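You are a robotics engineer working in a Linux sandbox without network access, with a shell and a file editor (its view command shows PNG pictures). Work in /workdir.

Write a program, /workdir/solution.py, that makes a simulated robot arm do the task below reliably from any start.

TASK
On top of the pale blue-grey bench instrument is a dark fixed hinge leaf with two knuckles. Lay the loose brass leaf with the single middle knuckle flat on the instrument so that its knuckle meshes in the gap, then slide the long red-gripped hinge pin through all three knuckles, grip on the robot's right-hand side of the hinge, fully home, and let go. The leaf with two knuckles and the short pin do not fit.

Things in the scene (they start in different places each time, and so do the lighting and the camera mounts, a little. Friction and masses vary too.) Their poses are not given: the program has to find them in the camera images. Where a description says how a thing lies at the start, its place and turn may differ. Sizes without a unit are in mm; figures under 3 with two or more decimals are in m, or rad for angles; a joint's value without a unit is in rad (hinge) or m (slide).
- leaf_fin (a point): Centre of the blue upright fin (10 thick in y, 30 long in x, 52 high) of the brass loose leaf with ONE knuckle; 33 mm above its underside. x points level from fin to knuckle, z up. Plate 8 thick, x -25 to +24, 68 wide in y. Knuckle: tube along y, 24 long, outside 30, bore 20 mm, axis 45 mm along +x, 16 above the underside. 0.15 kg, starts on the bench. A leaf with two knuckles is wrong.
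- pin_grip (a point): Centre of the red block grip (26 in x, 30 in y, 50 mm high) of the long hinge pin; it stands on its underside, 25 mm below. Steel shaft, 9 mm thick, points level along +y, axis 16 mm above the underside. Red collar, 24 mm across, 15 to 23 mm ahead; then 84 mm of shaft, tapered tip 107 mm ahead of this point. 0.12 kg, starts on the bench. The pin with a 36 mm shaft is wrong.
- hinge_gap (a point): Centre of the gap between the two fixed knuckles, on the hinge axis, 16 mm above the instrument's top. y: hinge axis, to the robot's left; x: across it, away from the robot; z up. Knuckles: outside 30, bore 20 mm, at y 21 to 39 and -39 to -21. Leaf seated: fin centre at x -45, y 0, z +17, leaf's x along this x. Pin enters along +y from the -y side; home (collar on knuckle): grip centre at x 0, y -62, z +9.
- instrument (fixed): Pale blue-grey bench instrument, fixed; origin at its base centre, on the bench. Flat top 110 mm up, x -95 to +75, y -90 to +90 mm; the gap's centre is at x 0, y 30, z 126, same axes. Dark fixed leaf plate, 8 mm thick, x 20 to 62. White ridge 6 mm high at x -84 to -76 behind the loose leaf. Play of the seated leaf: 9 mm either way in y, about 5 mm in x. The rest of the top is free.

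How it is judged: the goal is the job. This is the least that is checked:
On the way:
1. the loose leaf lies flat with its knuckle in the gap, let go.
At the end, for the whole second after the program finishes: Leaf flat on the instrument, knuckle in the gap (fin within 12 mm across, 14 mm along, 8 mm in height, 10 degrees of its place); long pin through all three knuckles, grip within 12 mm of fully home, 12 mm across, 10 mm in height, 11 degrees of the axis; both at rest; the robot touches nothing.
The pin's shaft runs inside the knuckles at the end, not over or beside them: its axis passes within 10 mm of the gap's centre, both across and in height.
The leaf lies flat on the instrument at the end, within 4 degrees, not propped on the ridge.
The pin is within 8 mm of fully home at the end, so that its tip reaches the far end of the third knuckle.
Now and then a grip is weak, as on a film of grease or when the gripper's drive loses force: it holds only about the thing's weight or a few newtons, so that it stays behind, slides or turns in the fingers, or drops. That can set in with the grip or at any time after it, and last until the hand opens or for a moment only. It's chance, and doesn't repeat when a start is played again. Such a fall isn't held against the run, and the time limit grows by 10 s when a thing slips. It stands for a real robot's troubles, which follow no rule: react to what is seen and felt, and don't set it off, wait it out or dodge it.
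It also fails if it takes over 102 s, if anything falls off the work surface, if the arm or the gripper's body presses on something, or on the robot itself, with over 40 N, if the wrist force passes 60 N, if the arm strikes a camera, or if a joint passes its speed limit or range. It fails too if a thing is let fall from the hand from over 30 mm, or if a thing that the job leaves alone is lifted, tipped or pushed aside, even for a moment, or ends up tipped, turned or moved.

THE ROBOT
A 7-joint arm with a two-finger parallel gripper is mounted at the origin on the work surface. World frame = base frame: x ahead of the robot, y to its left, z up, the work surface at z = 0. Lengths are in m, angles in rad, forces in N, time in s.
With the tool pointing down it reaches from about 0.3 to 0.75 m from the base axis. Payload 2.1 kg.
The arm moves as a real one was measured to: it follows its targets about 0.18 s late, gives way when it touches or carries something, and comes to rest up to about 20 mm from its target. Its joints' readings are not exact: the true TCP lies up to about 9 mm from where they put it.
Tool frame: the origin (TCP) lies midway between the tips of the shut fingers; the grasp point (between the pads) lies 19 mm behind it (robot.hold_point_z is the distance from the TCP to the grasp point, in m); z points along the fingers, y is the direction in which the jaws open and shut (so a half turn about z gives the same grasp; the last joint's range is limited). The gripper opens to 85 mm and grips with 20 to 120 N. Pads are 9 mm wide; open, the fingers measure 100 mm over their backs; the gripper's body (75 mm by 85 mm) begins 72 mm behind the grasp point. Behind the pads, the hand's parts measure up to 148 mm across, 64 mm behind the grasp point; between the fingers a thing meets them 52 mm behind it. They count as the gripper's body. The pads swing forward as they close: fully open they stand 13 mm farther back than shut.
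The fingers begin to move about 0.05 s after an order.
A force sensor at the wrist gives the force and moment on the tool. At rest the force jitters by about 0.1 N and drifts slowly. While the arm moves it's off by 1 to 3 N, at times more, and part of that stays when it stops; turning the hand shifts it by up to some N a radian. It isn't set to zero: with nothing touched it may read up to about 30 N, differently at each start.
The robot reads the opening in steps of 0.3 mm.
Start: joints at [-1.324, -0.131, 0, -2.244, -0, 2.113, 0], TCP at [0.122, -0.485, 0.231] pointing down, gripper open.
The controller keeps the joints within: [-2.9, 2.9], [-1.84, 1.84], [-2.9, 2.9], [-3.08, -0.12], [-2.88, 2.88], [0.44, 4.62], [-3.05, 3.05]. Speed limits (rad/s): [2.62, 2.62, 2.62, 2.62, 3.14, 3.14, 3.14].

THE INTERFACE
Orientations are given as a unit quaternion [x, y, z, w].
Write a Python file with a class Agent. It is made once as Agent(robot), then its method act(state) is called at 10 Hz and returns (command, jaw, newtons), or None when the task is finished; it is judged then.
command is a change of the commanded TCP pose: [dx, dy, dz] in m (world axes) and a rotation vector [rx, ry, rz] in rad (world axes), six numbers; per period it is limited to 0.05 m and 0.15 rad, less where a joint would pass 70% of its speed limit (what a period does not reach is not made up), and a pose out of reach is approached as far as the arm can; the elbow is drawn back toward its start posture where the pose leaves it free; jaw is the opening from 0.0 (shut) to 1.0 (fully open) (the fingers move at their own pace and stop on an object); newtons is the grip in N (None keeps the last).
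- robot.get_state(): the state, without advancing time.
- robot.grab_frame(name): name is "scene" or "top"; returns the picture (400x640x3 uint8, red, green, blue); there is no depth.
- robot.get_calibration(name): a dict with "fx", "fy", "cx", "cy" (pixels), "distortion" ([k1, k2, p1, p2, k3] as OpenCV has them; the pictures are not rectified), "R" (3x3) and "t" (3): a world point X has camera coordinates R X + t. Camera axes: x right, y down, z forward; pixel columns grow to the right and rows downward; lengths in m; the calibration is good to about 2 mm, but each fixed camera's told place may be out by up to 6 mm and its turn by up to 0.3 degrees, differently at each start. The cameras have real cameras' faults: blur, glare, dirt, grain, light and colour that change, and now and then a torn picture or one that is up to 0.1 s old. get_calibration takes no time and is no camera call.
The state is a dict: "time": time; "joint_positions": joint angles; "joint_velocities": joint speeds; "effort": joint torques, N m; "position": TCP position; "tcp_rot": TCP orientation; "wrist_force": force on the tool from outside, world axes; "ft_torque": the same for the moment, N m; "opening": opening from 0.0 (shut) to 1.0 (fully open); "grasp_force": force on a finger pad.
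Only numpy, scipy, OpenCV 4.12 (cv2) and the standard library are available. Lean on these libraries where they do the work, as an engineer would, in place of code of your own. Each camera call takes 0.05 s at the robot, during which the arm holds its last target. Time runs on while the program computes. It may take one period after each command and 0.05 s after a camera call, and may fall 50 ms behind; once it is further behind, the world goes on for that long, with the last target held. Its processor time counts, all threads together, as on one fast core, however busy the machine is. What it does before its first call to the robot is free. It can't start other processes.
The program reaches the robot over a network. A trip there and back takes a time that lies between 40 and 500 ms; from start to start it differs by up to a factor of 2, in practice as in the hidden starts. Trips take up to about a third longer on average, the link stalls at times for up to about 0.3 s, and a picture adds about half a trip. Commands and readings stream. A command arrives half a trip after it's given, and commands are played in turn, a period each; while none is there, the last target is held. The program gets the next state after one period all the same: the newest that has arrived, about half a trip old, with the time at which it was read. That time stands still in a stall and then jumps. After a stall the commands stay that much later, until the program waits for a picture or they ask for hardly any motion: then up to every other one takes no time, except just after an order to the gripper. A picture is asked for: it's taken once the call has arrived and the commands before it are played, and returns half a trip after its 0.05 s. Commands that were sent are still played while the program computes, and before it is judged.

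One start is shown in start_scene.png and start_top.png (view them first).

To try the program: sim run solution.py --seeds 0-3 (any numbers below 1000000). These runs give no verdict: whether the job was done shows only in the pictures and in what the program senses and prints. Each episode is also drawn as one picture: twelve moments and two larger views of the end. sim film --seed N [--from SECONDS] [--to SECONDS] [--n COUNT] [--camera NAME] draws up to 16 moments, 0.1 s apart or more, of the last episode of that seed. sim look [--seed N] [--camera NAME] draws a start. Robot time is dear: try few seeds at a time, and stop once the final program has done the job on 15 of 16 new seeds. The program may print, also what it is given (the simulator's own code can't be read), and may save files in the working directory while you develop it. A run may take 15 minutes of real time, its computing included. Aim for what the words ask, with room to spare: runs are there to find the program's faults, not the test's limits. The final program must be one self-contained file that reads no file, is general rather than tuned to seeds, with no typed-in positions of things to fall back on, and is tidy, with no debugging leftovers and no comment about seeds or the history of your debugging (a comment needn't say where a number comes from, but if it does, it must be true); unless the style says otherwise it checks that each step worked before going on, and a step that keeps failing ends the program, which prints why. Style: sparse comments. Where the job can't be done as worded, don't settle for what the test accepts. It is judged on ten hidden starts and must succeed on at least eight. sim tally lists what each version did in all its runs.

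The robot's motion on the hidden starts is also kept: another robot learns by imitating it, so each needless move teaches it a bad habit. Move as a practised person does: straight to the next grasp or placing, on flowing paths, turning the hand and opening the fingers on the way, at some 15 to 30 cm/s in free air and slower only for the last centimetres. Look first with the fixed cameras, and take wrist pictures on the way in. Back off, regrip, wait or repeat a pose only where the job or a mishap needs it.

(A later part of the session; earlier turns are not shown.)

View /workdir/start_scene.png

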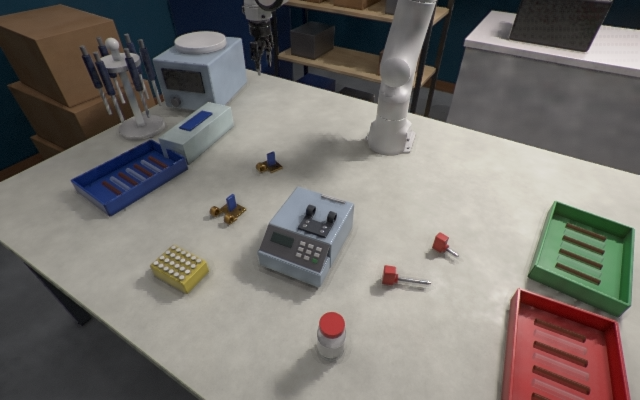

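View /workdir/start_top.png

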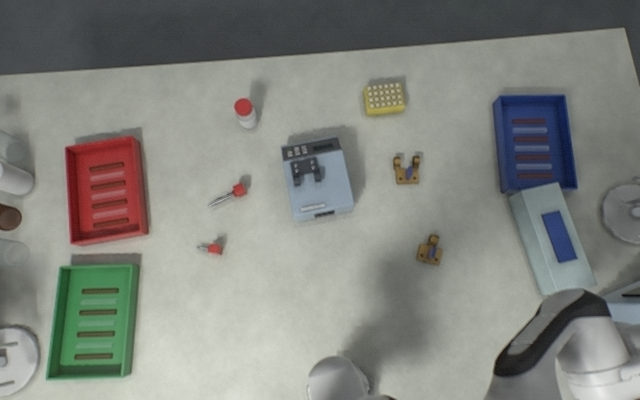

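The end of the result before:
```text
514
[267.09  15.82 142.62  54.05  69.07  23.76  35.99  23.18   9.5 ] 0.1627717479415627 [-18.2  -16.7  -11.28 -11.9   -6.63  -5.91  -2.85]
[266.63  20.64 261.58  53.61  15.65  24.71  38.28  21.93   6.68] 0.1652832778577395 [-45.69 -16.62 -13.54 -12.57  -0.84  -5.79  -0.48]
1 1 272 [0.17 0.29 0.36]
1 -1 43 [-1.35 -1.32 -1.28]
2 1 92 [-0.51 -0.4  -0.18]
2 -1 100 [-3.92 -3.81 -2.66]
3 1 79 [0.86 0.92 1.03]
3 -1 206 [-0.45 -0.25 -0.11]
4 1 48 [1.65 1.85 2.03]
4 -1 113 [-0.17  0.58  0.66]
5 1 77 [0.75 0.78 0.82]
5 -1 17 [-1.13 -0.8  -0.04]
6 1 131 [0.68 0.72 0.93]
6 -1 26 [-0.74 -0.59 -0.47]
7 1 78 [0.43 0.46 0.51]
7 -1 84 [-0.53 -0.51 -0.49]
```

```bash
cd /workdir/dev; cat >> a3.py <<'E'
print('-----')
for L in(0,.107,.2,.2984):
  for dl in (2,3):
    Kq=np.array([40,30,50,25,35,25,10.]);A=[];b=[]
    for i in idx:
        Jf=jac(q[i],apply(frames(q[i])[-1],[0,0,L]))
        e=err(i,i-dl);dq=np.linalg.pinv(J[i])@e;nv=np.linalg.svd(J[i])[2][-1];ef=Jf@dq
        u=Kq*nv;u/=np.linalg.norm(u);Pn=np.eye(7)-np.outer(u,u)
        A.append(Pn@np.c_[Jf[:3].T@ef[:3],Jf[3:].T@ef[3:],Kq*dq,Jf[:3].T@Jf[:3]@qd[i],Jf[3:].T@Jf[3:]@qd[i],Kq*qd[i],G[i]]);b.append(Pn@E[i])
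    A=np.vstack(A);b=np.concatenate(b);x=np.linalg.lstsq(A,b,rcond=1e-7)[0]
    print(L,dl,x[:6],np.std(A@x-b))
    if L==.107 and dl==3: xg=x[6:]
R=E-G@xg
for j in range(7):
    for sg in(1,-1):
        m=(sg*qd[:,j]>.004)&(np.abs(qd).max(1)<.15)&(np.linalg.norm(F,axis=1)<5)
        print(j+1,sg,m.sum(),np.percentile(R[m,j],[20,50,80]) if m.sum() else '')
E
python3 a3.py | sed -n '/-----/,$p'
```

```text
-----
0 2 [386.93  15.38   0.92 -91.88   2.59  -0.23] 0.1874464900990384
0 3 [400.75  15.77   0.91 -63.12   0.53  -0.2 ] 0.16203611259758516
0.107 2 [387.12  15.49   0.98 -65.45   2.12  -0.21] 0.10741465790567704
0.107 3 [399.22  15.78   0.99 -35.59  -0.29  -0.17] 0.07551401919271801
0.2 2 [362.92  13.53   1.1  -41.08   1.49  -0.2 ] 0.15797773248759528
0.2 3 [372.04  13.64   1.11 -13.11  -1.27  -0.16] 0.15451826072626992
0.2984 2 [323.99  10.1    1.23 -22.51   0.74  -0.17] 0.24924141258776
0.2984 3 [329.47   9.97   1.25   1.24  -2.3   -0.11] 0.25849277223683526
1 1 272 [0.17 0.29 0.36]
1 -1 43 [-1.35 -1.32 -1.28]
2 1 92 [-0.59 -0.2  -0.12]
2 -1 100 [-4.02 -3.88 -2.76]
3 1 79 [1.25 1.3  1.37]
3 -1 206 [-0.4  -0.29  0.07]
4 1 48 [1.68 1.82 1.9 ]
4 -1 113 [-0.17  0.59  0.67]
5 1 77 [0.6  0.65 0.67]
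5 -1 17 [-1.13 -0.81 -0.24]
6 1 131 [0.54 0.58 0.74]
6 -1 26 [-0.6  -0.56 -0.45]
7 1 78 [0.43 0.46 0.51]
7 -1 84 [-0.53 -0.51 -0.49]
```

```bash
cd /workdir/dev; cat > hand.py <<'E'
from vis import *
def bar(colour, width, a, b, thick):
    a,b=np.array(a,float),np.array(b,float);n=np.linalg.norm(b-a);u=(b-a)/n
    R=np.array([[1,0,0],[0,u[1],u[0]],[0,-u[0],u[1]]])
    return [(c@R.T+[0,*a],s) for c,s in box(colour,(-width/2,width/2),(-thick/2,thick/2),(-thick/3,n+thick/3))]
P0=dict(pw=15,pt=7,fw=15,ft=9,fl=20,iw=30,it=10,cw=26,ct=12,kw=15,kt=12,fy=0,tip=0,dw=15,dt=12,by=33,bx=30,bz=-91)
def hand(opening,p=P0):
    g=type('g',(),p)
    dy=opening/2-5.7;dz=np.sqrt(57.5**2-dy**2)
    A=np.array([13.2,-101.7]);B=A+[dy,dz];C=B+[18,-6.5]
    th=np.arctan2(37,44)-np.arctan2(dy,dz)
    E=np.array([30.6,-107.7]);D=E+31.7*np.array([np.cos(th-.12),np.sin(th-.12)])
    f=[box('steel',(-g.pw/2,g.pw/2),(opening/2,opening/2+g.pt),(B[1]+7,B[1]+44.5+g.tip)),
       bar('black',g.fw,B+[g.fy,0],B+[g.fy,g.fl],g.ft),bar('black',g.kw,B,C,g.kt),bar('black',g.iw,A,B,g.it),bar('black',g.cw,D,C,g.ct),bar('black',g.dw,E,D,g.dt)]
    o=[[(c*[-1,-1,1],s) for c,s in part] for part in f]
    return Shape(f+o+[box('black',(-g.bx,g.bx),(-g.by,g.by),(-130,g.bz))],origin=(0,0,0))
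E
cat > a4.py <<'E'
from a1 import *
from hand import *
def unopp(im): return np.clip(cv2.transform(im.astype(np.float32),np.linalg.inv(OPPONENT))*185,0,255).astype(np.uint8)[...,::-1]
cam=Camera(cal['scene']);V0=View(cam,[pics[0][1]['scene']]);S=[]
P=dict(P0)
for k in(1,4,5,6,7,8,14):
    tag,im,st=pics[k];T=pose(st['position'],Rotation.from_quat(st['tcp_rot']).as_matrix())
    v=View(cam,[im['scene']]);w=st['opening']*85;p=Patch(v,hand(w),T);p.behind=V0.image[p.window]
    m=cam.paint(Shape([box('x',(-40,40),(-45,45),(-200,-100))],origin=(0,0,0)),T,p.window)[::4,::4]
    p.weight=np.float32(m==0);S.append([p,T,w,T])
for it in range(12):
    for s in S:
        s[0].shape=hand(s[2],P);s[1]=refine([s[0]],s[1],[shift(cam.R[0],.01),shift(cam.R[1],.01)]);s[0].compare(s[1])
    keys=list(P);H=np.eye(len(keys))*30.;g=np.zeros(len(keys))
    for p,T,w,_ in S:
        pal=np.c_[p.palette,np.arange(len(p.palette))==0].astype(np.float32)
        def dr(Q): x=develop(cam.paint(hand(w,Q),T,p.window),pal,.85);return (x[...,:3]+x[...,3:]*p.behind).ravel()
        J=np.array([(dr({**P,k:P[k]+1.5})-dr({**P,k:P[k]-1.5}))/3 for k in keys])
        Jw=J*np.repeat(p.trust,3)/p.noise;H+=Jw@J.T;g+=Jw@p.error.ravel()
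    for k,v in zip(keys,np.linalg.solve(H,g)*1.5):P[k]+=v
print({k:round(float(v),1) for k,v in P.items()})
tiles=[]
for p,T,w,T0 in S:
    print(w,T0[:3,3]*1e3,(cam.R@(T-T0)[:3,3])*1e3,p.match)
    t=np.hstack([unopp(p.image),unopp(p.drawn+p.clear[...,None]*p.behind),np.clip(128+p.error.reshape(p.image.shape)[...,:1].repeat(3,2)*600,0,255).astype(np.uint8)])
    c=np.zeros((75,230,3),np.uint8);c[:t.shape[0],:t.shape[1]]=t[:75,:230];tiles.append(c)
tiles.append(0*c)
cv2.imwrite('../pics/r.png',cv2.resize(np.vstack([np.hstack(tiles[i:i+2]) for i in range(0,8,2)]),None,fx=4,fy=4,interpolation=cv2.INTER_CUBIC))
E
python3 a4.py
```

View /workdir/pics/r.png

```text
{'pw': 13.4, 'pt': 8.4, 'fw': 13.1, 'ft': 4.6, 'fl': 30.3, 'iw': 23.3, 'it': 10.3, 'cw': 25.6, 'ct': 10.1, 'kw': 14.2, 'kt': 10.9, 'fy': 3.2, 'tip': 6.1, 'dw': 13.8, 'dt': 7.5, 'by': 33.0, 'bx': 30.0, 'bz': -91.0}
46.652459016393436 [ 620.9 -200.7   83.1] [ 2.7 -7.2 -0. ] 0.9314081
0.0 [546.3 100.6 176.2] [ 2.4 -8.2 -0. ] 0.9683566
0.0 [544.8 100.7 145.3] [ 2.3 -8.4  0. ] 0.9770984
0.0 [550.  101.5 114.4] [ 2.2 -8.8 -0. ] 0.9546775
46.652459016393436 [553.7 105.1 215.3] [ 2.1 -8.5 -0. ] 0.93393046
46.652459016393436 [588.6 325.5 191.5] [ 2.1 -7.8  0. ] 0.95045406
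50.91639344262295 [595.6  78.3 214.8] [ 3.4 -8.2  0. ] 0.95305043
```

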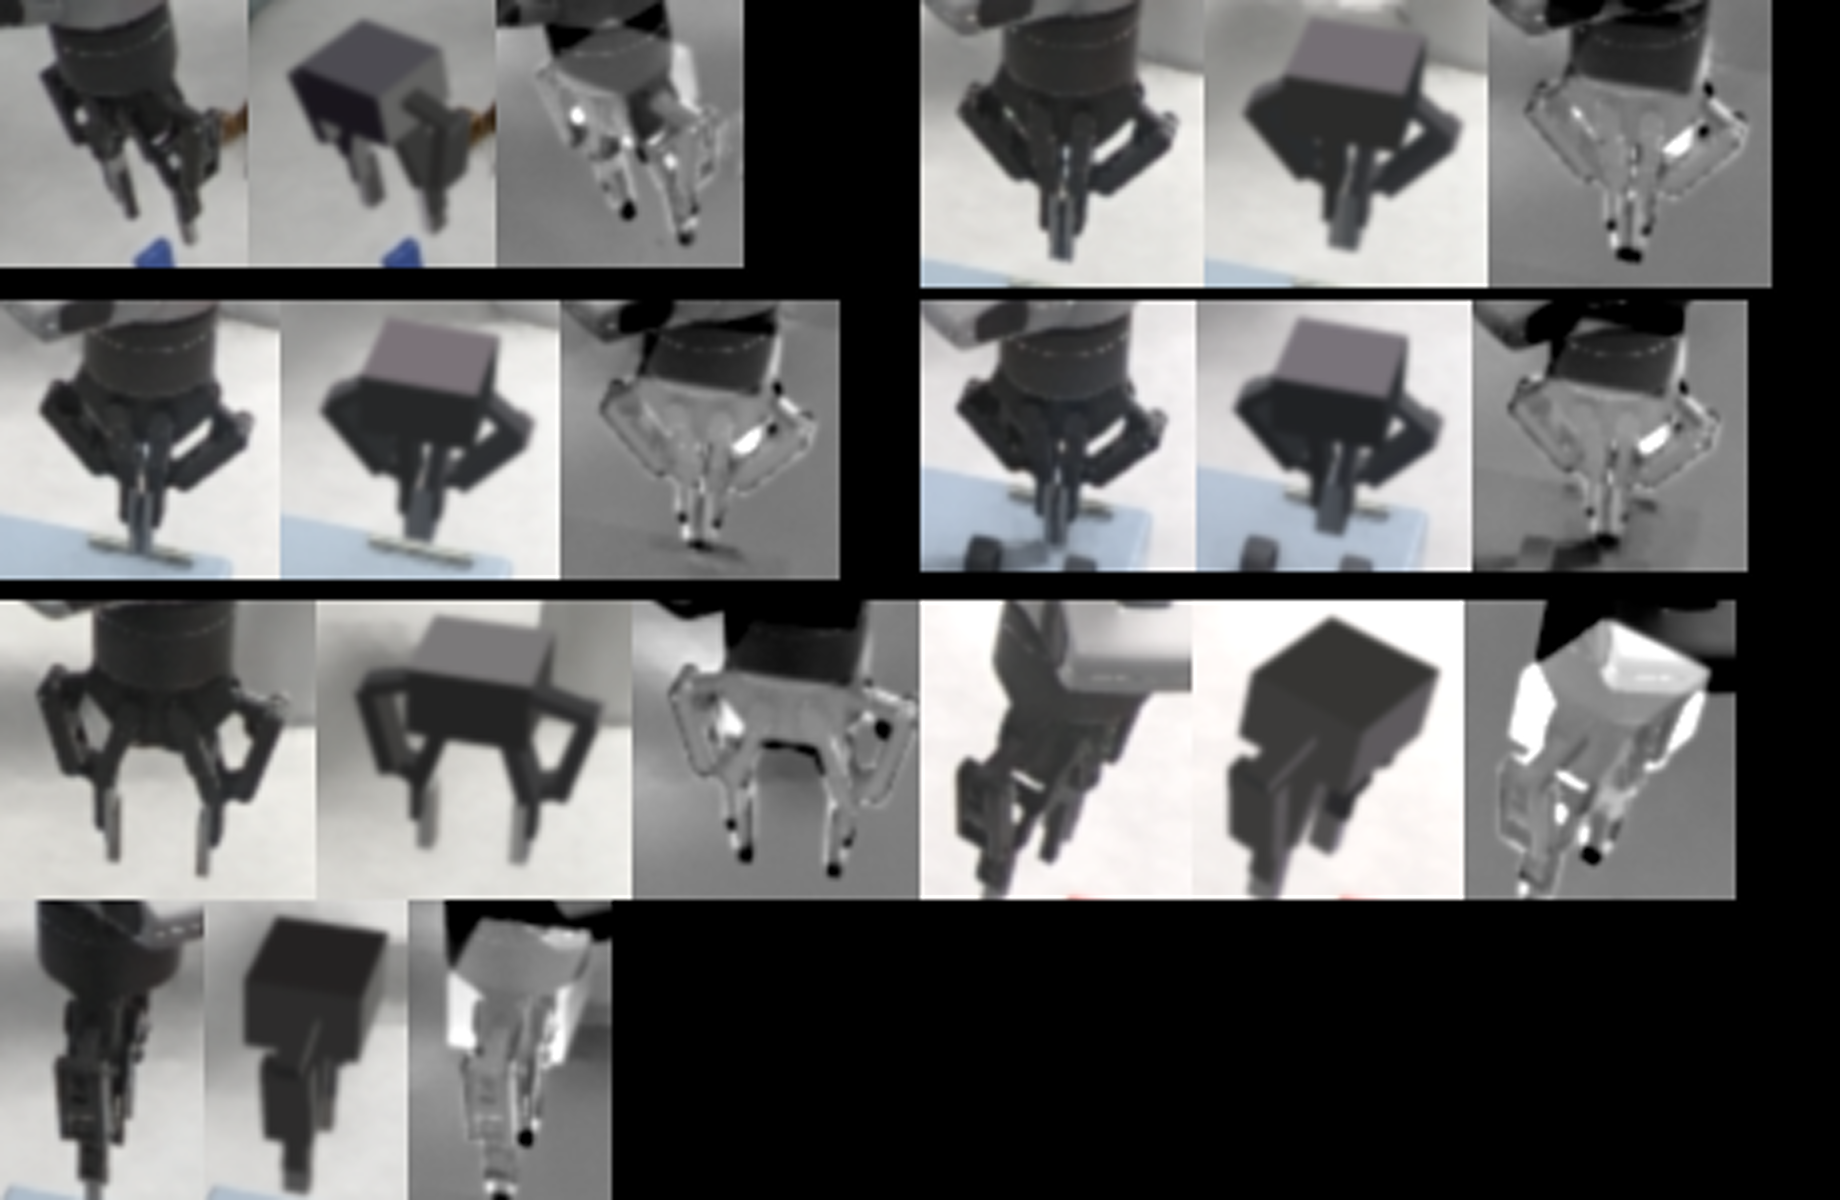

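```bash
cd /workdir/dev; python3 - <<'E'
s=open('hand.py').read()
s=s.replace("P0=dict(pw=15,pt=7,fw=15,ft=9,fl=20,iw=30,it=10,cw=26,ct=12,kw=15,kt=12,fy=0,tip=0,dw=15,dt=12,by=33,bx=30,bz=-91)","P0=dict(pw=13,pt=7,fw=13,ft=6,fl=36,iw=24,it=10,cw=26,ct=10,kw=14,kt=11,fy=3,back=13,dw=14,dt=9,by=30,bx=17,bz=-91,pl=37,cz=0,ez=0)")
s=s.replace("A=np.array([13.2,-101.7])","A=np.array([13.2,-101.7-g.back])").replace("[30.6,-107.7]","[30.6,-107.7-g.back+g.ez]").replace("(B[1]+7,B[1]+44.5+g.tip)","(dz-57.2-g.pl,dz-57.2)").replace("[18,-6.5]","[18,-6.5+g.cz]")
open('hand.py','w').write(s)
s=open('a4.py').read()
s=s.replace("(-40,40),(-45,45),(-200,-100)","(-36,36),(-40,40),(-220,-125)").replace("range(12)","range(25)").replace("p.weight=np.float32(m==0)","p.weight=np.float32(m==0)*(k!=8 or np.arange(len(m))[:,None]>30)")
open('a4.py','w').write(s)
E
python3 a4.py
```

View /workdir/pics/r.png

```text
{'pw': 10.8, 'pt': 6.3, 'fw': 12.8, 'ft': 3.8, 'fl': 36.3, 'iw': 24.3, 'it': 10.6, 'cw': 25.3, 'ct': 9.2, 'kw': 15.7, 'kt': 9.5, 'fy': 3.0, 'back': 14.5, 'dw': 9.3, 'dt': 6.2, 'by': 25.5, 'bx': 17.6, 'bz': -93.2, 'pl': 42.7, 'cz': 1.0, 'ez': 1.4}
46.652459016393436 [ 620.9 -200.7   83.1] [ 5.3  3.7 -0. ] 0.9545679
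0.0 [546.3 100.6 176.2] [ 1.6  2.6 -0. ] 0.9770846
0.0 [544.8 100.7 145.3] [1.3 2.2 0. ] 0.9800428
0.0 [550.  101.5 114.4] [1.4 1.6 0. ] 0.9718208
46.652459016393436 [553.7 105.1 215.3] [ 1.5  3.  -0. ] 0.94639295
46.652459016393436 [588.6 325.5 191.5] [-0.4  1.9 -0. ] 0.9742035
50.91639344262295 [595.6  78.3 214.8] [ 3.1  3.1 -0. ] 0.9753649
```

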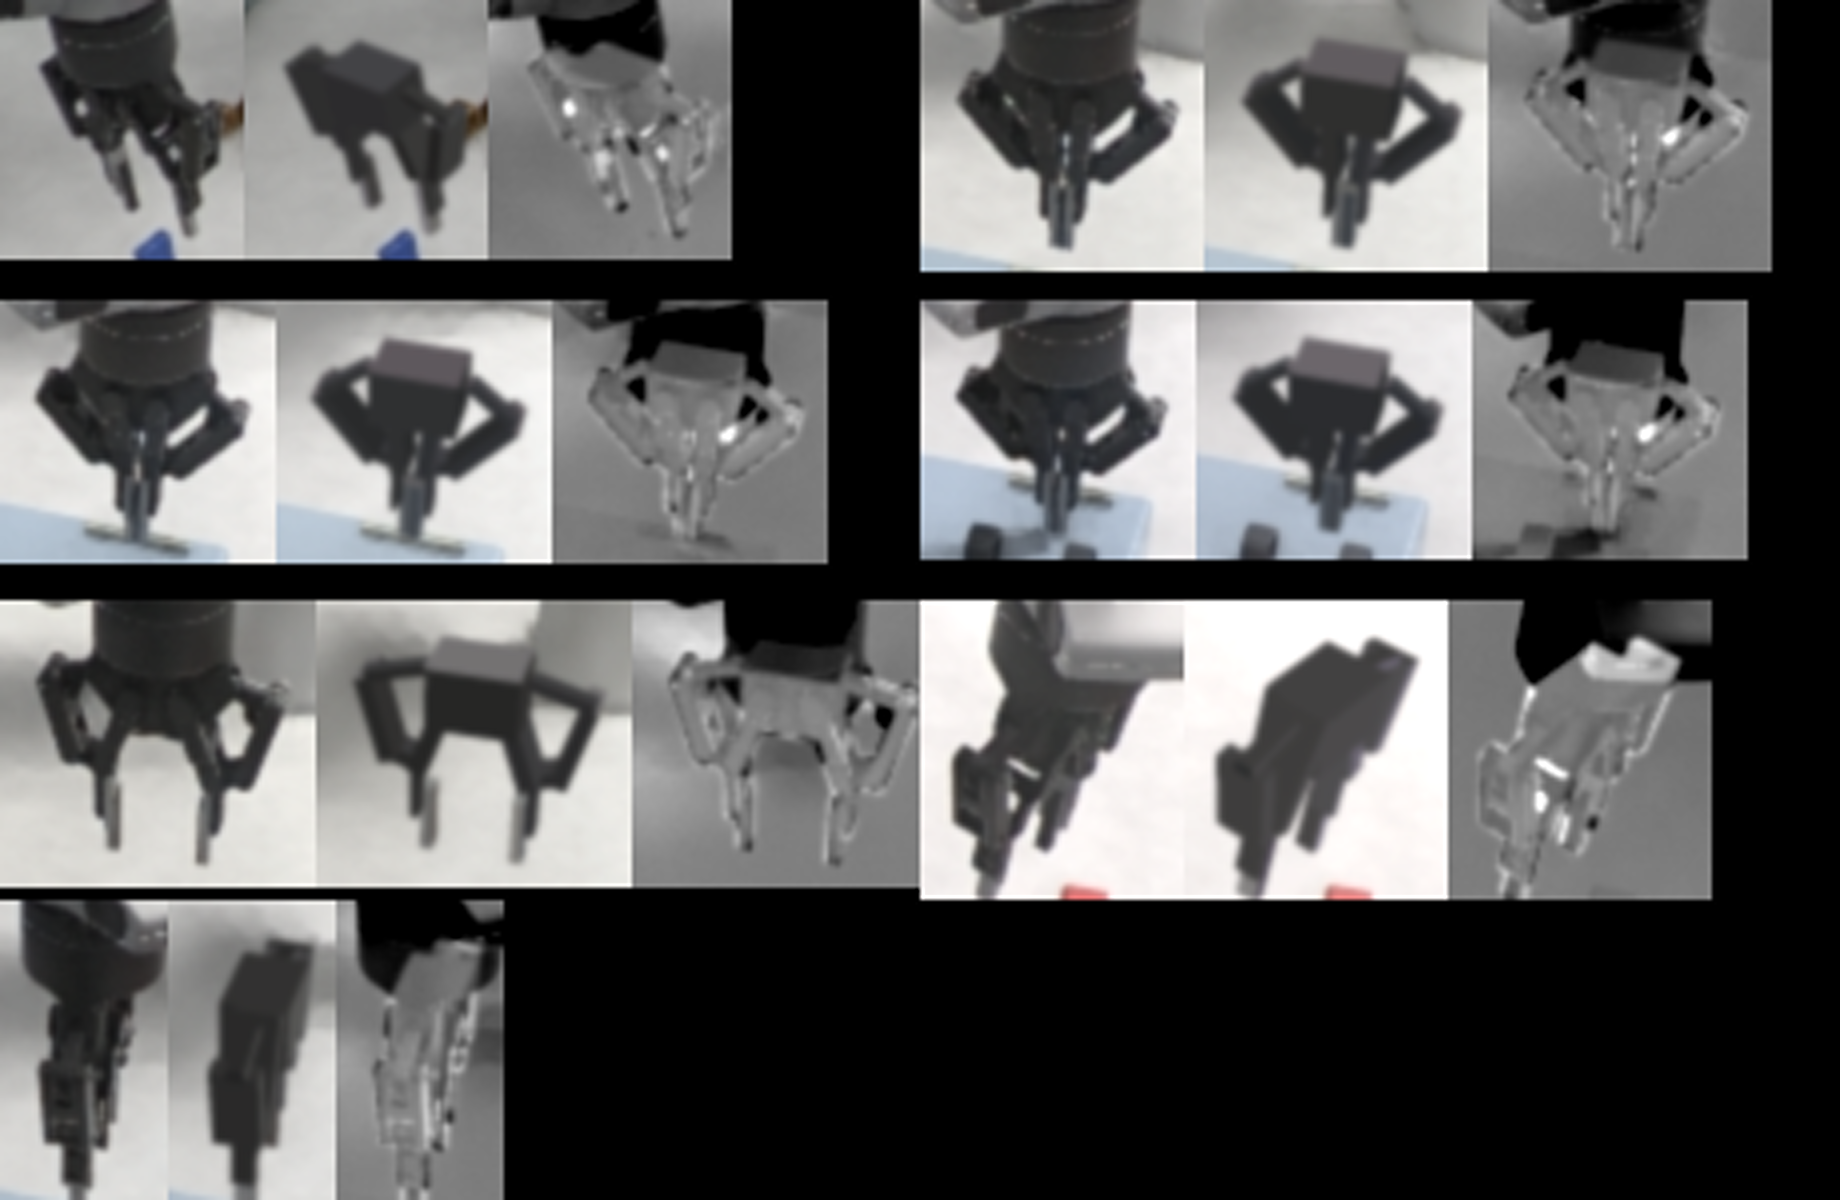

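```bash
cd /workdir/dev; cat > armsim.py <<'E'
from vis import *
from kin import *
Q0=np.array([-1.324,-.131,0,-2.244,0,2.113,0]);KQ=np.array([40,30,50,25,35,25,10.]);KX=np.array([400]*3+[15]*3)
DQ=np.array([4,6,5,5,3,2,1.]);DX=np.array([37]*3+[2]*3)
MS=[4.97,.65,3.23,3.59,1.23,1.67,2.2];CM=[(0,0,-.05),(0,-.03,0),(.03,.04,-.07),(-.05,.1,.03),(-.01,.04,-.04),(.06,-.01,-.01),(0,0,.14)]
def fk(q): return frames(q)[-1]@pose((0,0,.2984))
def tw(A,B): return np.r_[B[:3,3]-A[:3,3],rotvec(B[:3,:3]@A[:3,:3].T)]
class Sim:
    def __init__(s,f,b,pull=.045):
        s.q=Q0.copy();s.v=np.zeros(7);s.qd=Q0.copy();s.cmd=fk(Q0);s.f=np.array(f);s.b=np.array(b);s.t=0;s.pull=pull;s.hist=[];s.fr=np.zeros(7)
    def step(s,c):
        s.cmd=nudge(s.cmd,c);qo=s.qd.copy()
        for k in range(3):
            T=fk(s.qd);J=jac(s.qd,T[:3,3]);Ji=np.linalg.pinv(J)
            s.qd=s.qd+Ji@tw(T,s.cmd)+(k==0)*s.pull*(np.eye(7)-Ji@J)@(Q0-s.qd)
        F=frames(s.q);Jf=jac(s.q,apply(F[-1],[0,0,.107]));K=Jf.T*KX@Jf+np.diag(KQ);D=Jf.T*DX@Jf+np.diag(DQ)
        M=np.eye(7)*.15
        for i in range(7):
            Ji=jac(s.q,apply(F[i],CM[i]))[:3]*(np.arange(7)<=i);M+=MS[i]*Ji.T@Ji
        dt=.01;A=np.linalg.inv(M+dt*D+dt*dt*K)
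        for k in range(10):
            v=A@(M@s.v+dt*(K@(s.qd-s.q)-s.b+s.fr))
            for it in range(6):
                for j in range(7):
                    n=min(max(s.fr[j]-v[j]/(A[j,j]*dt),-s.f[j]),s.f[j]);v+=A[:,j]*dt*(n-s.fr[j]);s.fr[j]=n
            s.v=v;s.q=s.q+v*dt;s.t+=dt;s.hist.append((s.t,s.q,v))
    def state(s,age):
        t,q,v=s.hist[max(-len(s.hist),-1-int(age*100))] if s.hist else (0,s.q,s.v);T=fk(q)
        return dict(time=t,joint_positions=q,joint_velocities=v,position=T[:3,3],tcp_rot=Rotation.from_matrix(T[:3,:3]).as_quat(),wrist_force=np.zeros(3),opening=1.,grasp_force=0.)
if __name__=='__main__':
    from a1 import log,plot
    s=Sim([.8,1.7,.8,.95,.72,.57,.48],[-.5,-2,.5,.85,-.05,0,0]);P=[];prev=fk(Q0);Qs=[]
    for l in log:
        st=s.state(.12);P.append(st['position']);Qs.append(st['joint_positions']);s.step(tw(prev,l[2]));prev=l[2]
    t=np.arange(len(log))*.1;p=np.array([l[1]['position'] for l in log]);c=np.array([l[2][:3,3] for l in log]);q=np.array([l[1]['joint_positions'] for l in log])
    plot([('e%d'%k,np.clip(np.c_[p[:,k]-c[:,k],np.array(P)[:,k]-c[:,k]]*1e3,-15,15)) for k in range(3)]+[('q3',np.c_[q[:,2],np.array(Qs)[:,2]])],t,'../pics/r.png',[])
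E
OMP_NUM_THREADS=1 python3 armsim.py
python3 - <<'E'
from common import *
for k,d in enumerate(load()):
    for n in('scene','top'):
        a=np.array(d['im'][n],np.float32).mean(-1);a/=a.mean((1,2),keepdims=True);m=np.median(a,0)
        print(k,n,[round(float(np.abs(cv2.blur(x-m,(3,3))).mean(1).max()),3) for x in a],end=' | ')
    print()
E
```

View /workdir/pics/r.png

```text
0 scene [0.009, 0.008, 0.044] | 0 top [0.034, 0.036, 0.04] | 
1 scene [0.031, 0.043, 0.054] | 1 top [0.002, 0.001, 0.002] | 
2 scene [0.045, 0.037, 0.191] | 2 top [0.001, 0.001, 0.001] | 
3 scene [0.053, 0.019, 0.021] | 3 top [0.004, 0.006, 0.006] | 
4 scene [0.022, 0.027, 0.019] | 4 top [0.001, 0.001, 0.001] | 
5 scene [0.052, 0.019, 0.051] | 5 top [0.004, 0.039, 0.002] | 
6 scene [0.012, 0.009, 0.01] | 6 top [0.022, 0.069, 0.029] | 
7 scene [0.004, 0.017, 0.005] | 7 top [0.004, 0.011, 0.003] | 
8 scene [0.002, 0.002, 0.002] | 8 top [0.037, 0.133, 0.028] | 
9 scene [0.005, 0.005, 0.004] | 9 top [0.017, 0.017, 0.016] | 
10 scene [0.003, 0.004, 0.003] | 10 top [0.003, 0.003, 0.003] | 
11 scene [0.002, 0.003, 0.002] | 11 top [0.114, 0.181, 0.1] |
```

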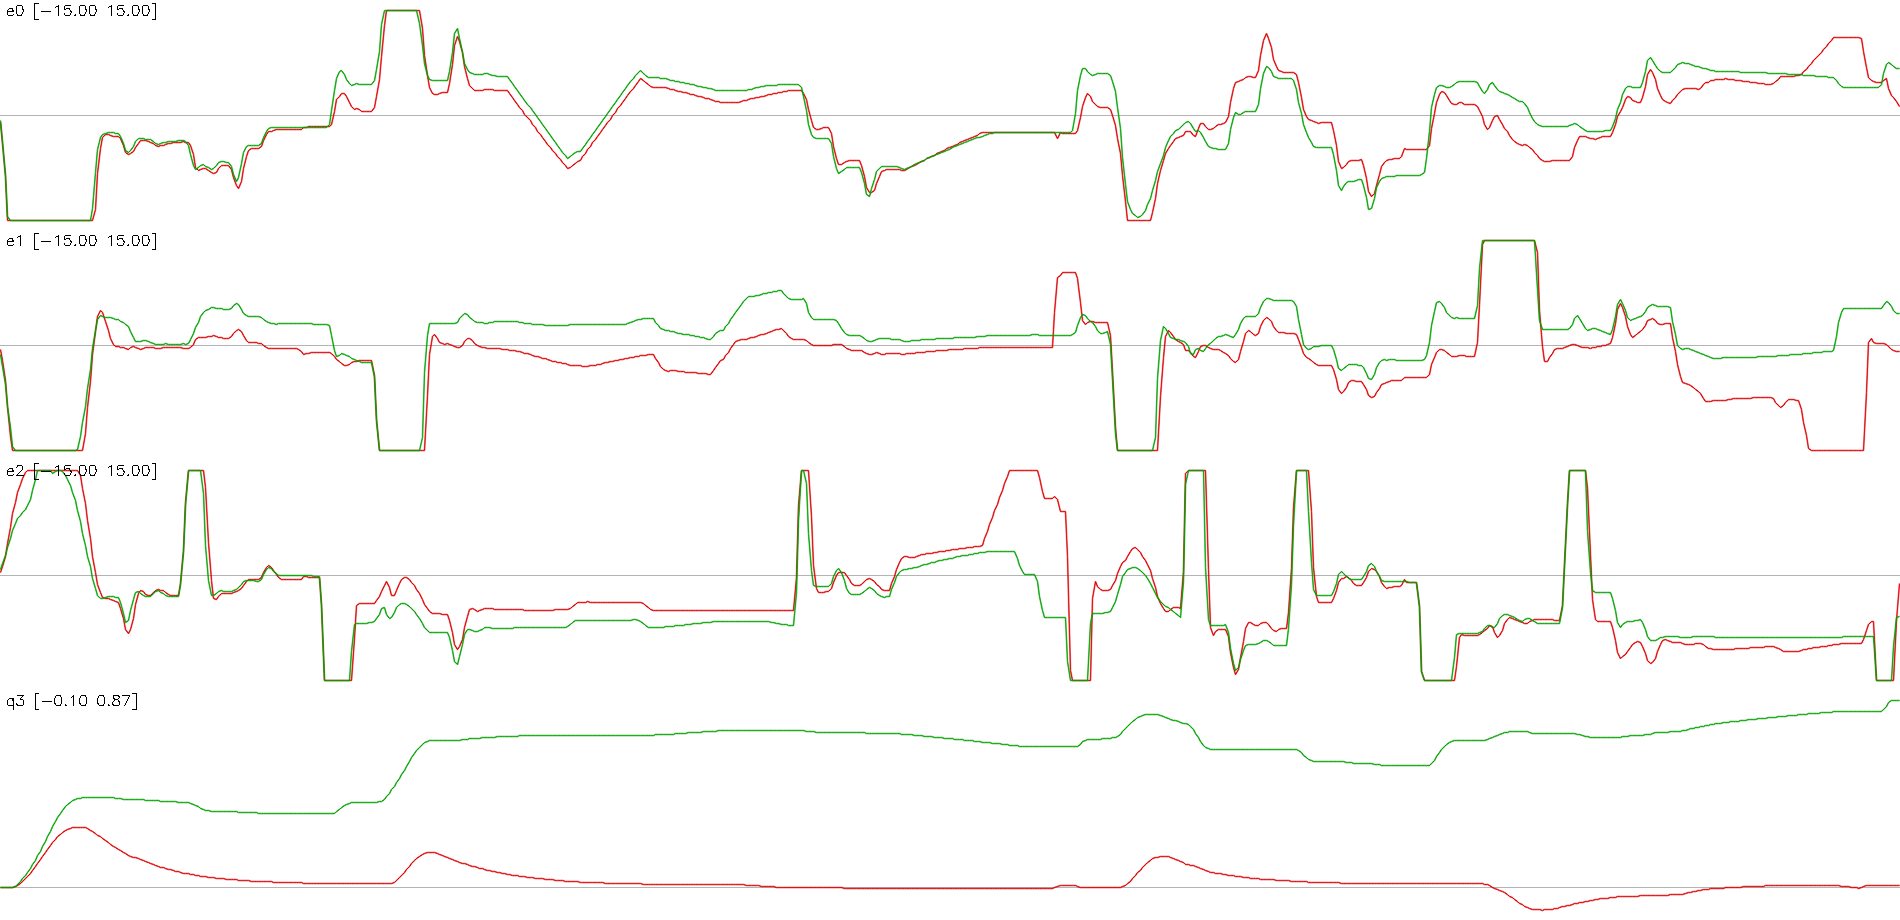

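```bash
cd /workdir/dev; sed -i 's/@(Q0-s.qd)/@((Q0-s.qd)*(np.arange(7)==2))/; s/pull=.045/pull=.11/' armsim.py; OMP_NUM_THREADS=1 python3 armsim.py
python3 - <<'E'
from common import *
D=load()
cv2.imwrite('../pics/r2.png',np.vstack([np.hstack(D[k]['im'][n]) for k,n in((2,'scene'),(8,'top'),(11,'top'))])[...,::-1])
E
```

View /workdir/pics/r.png

View /workdir/pics/r2.png

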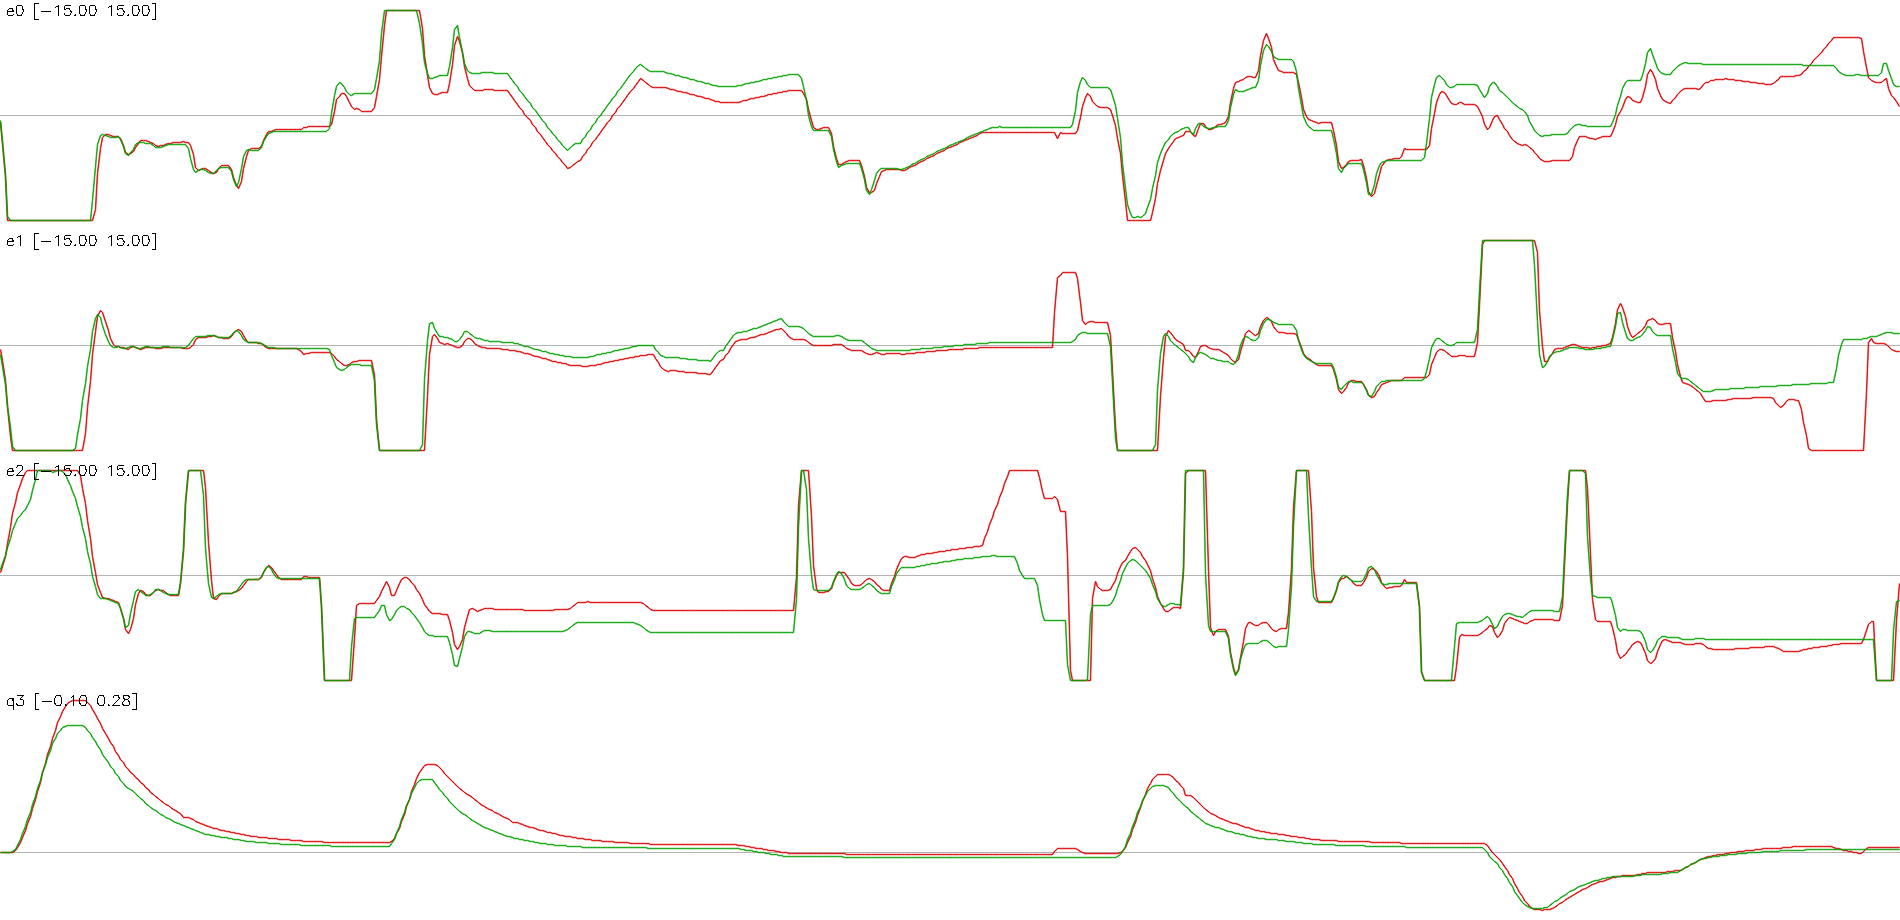

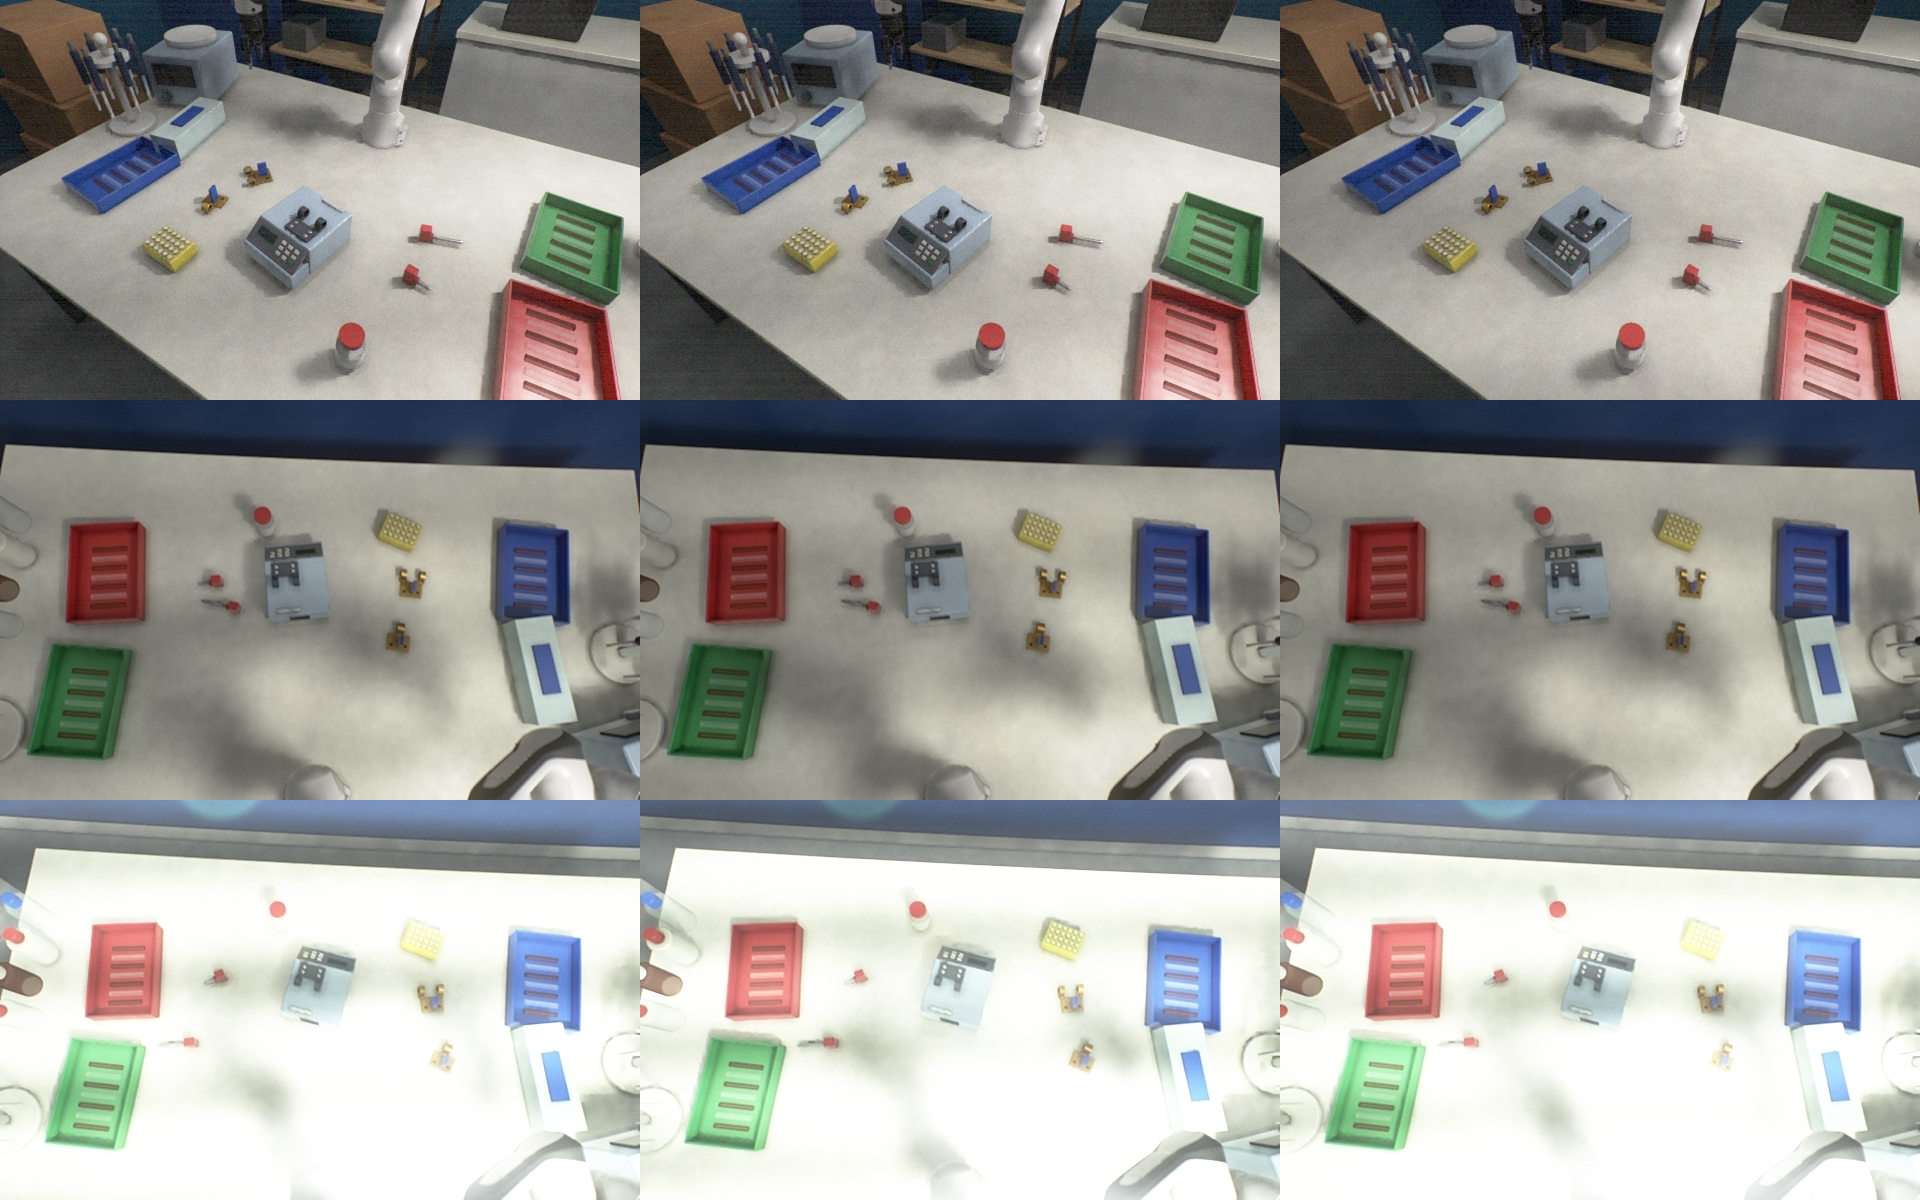

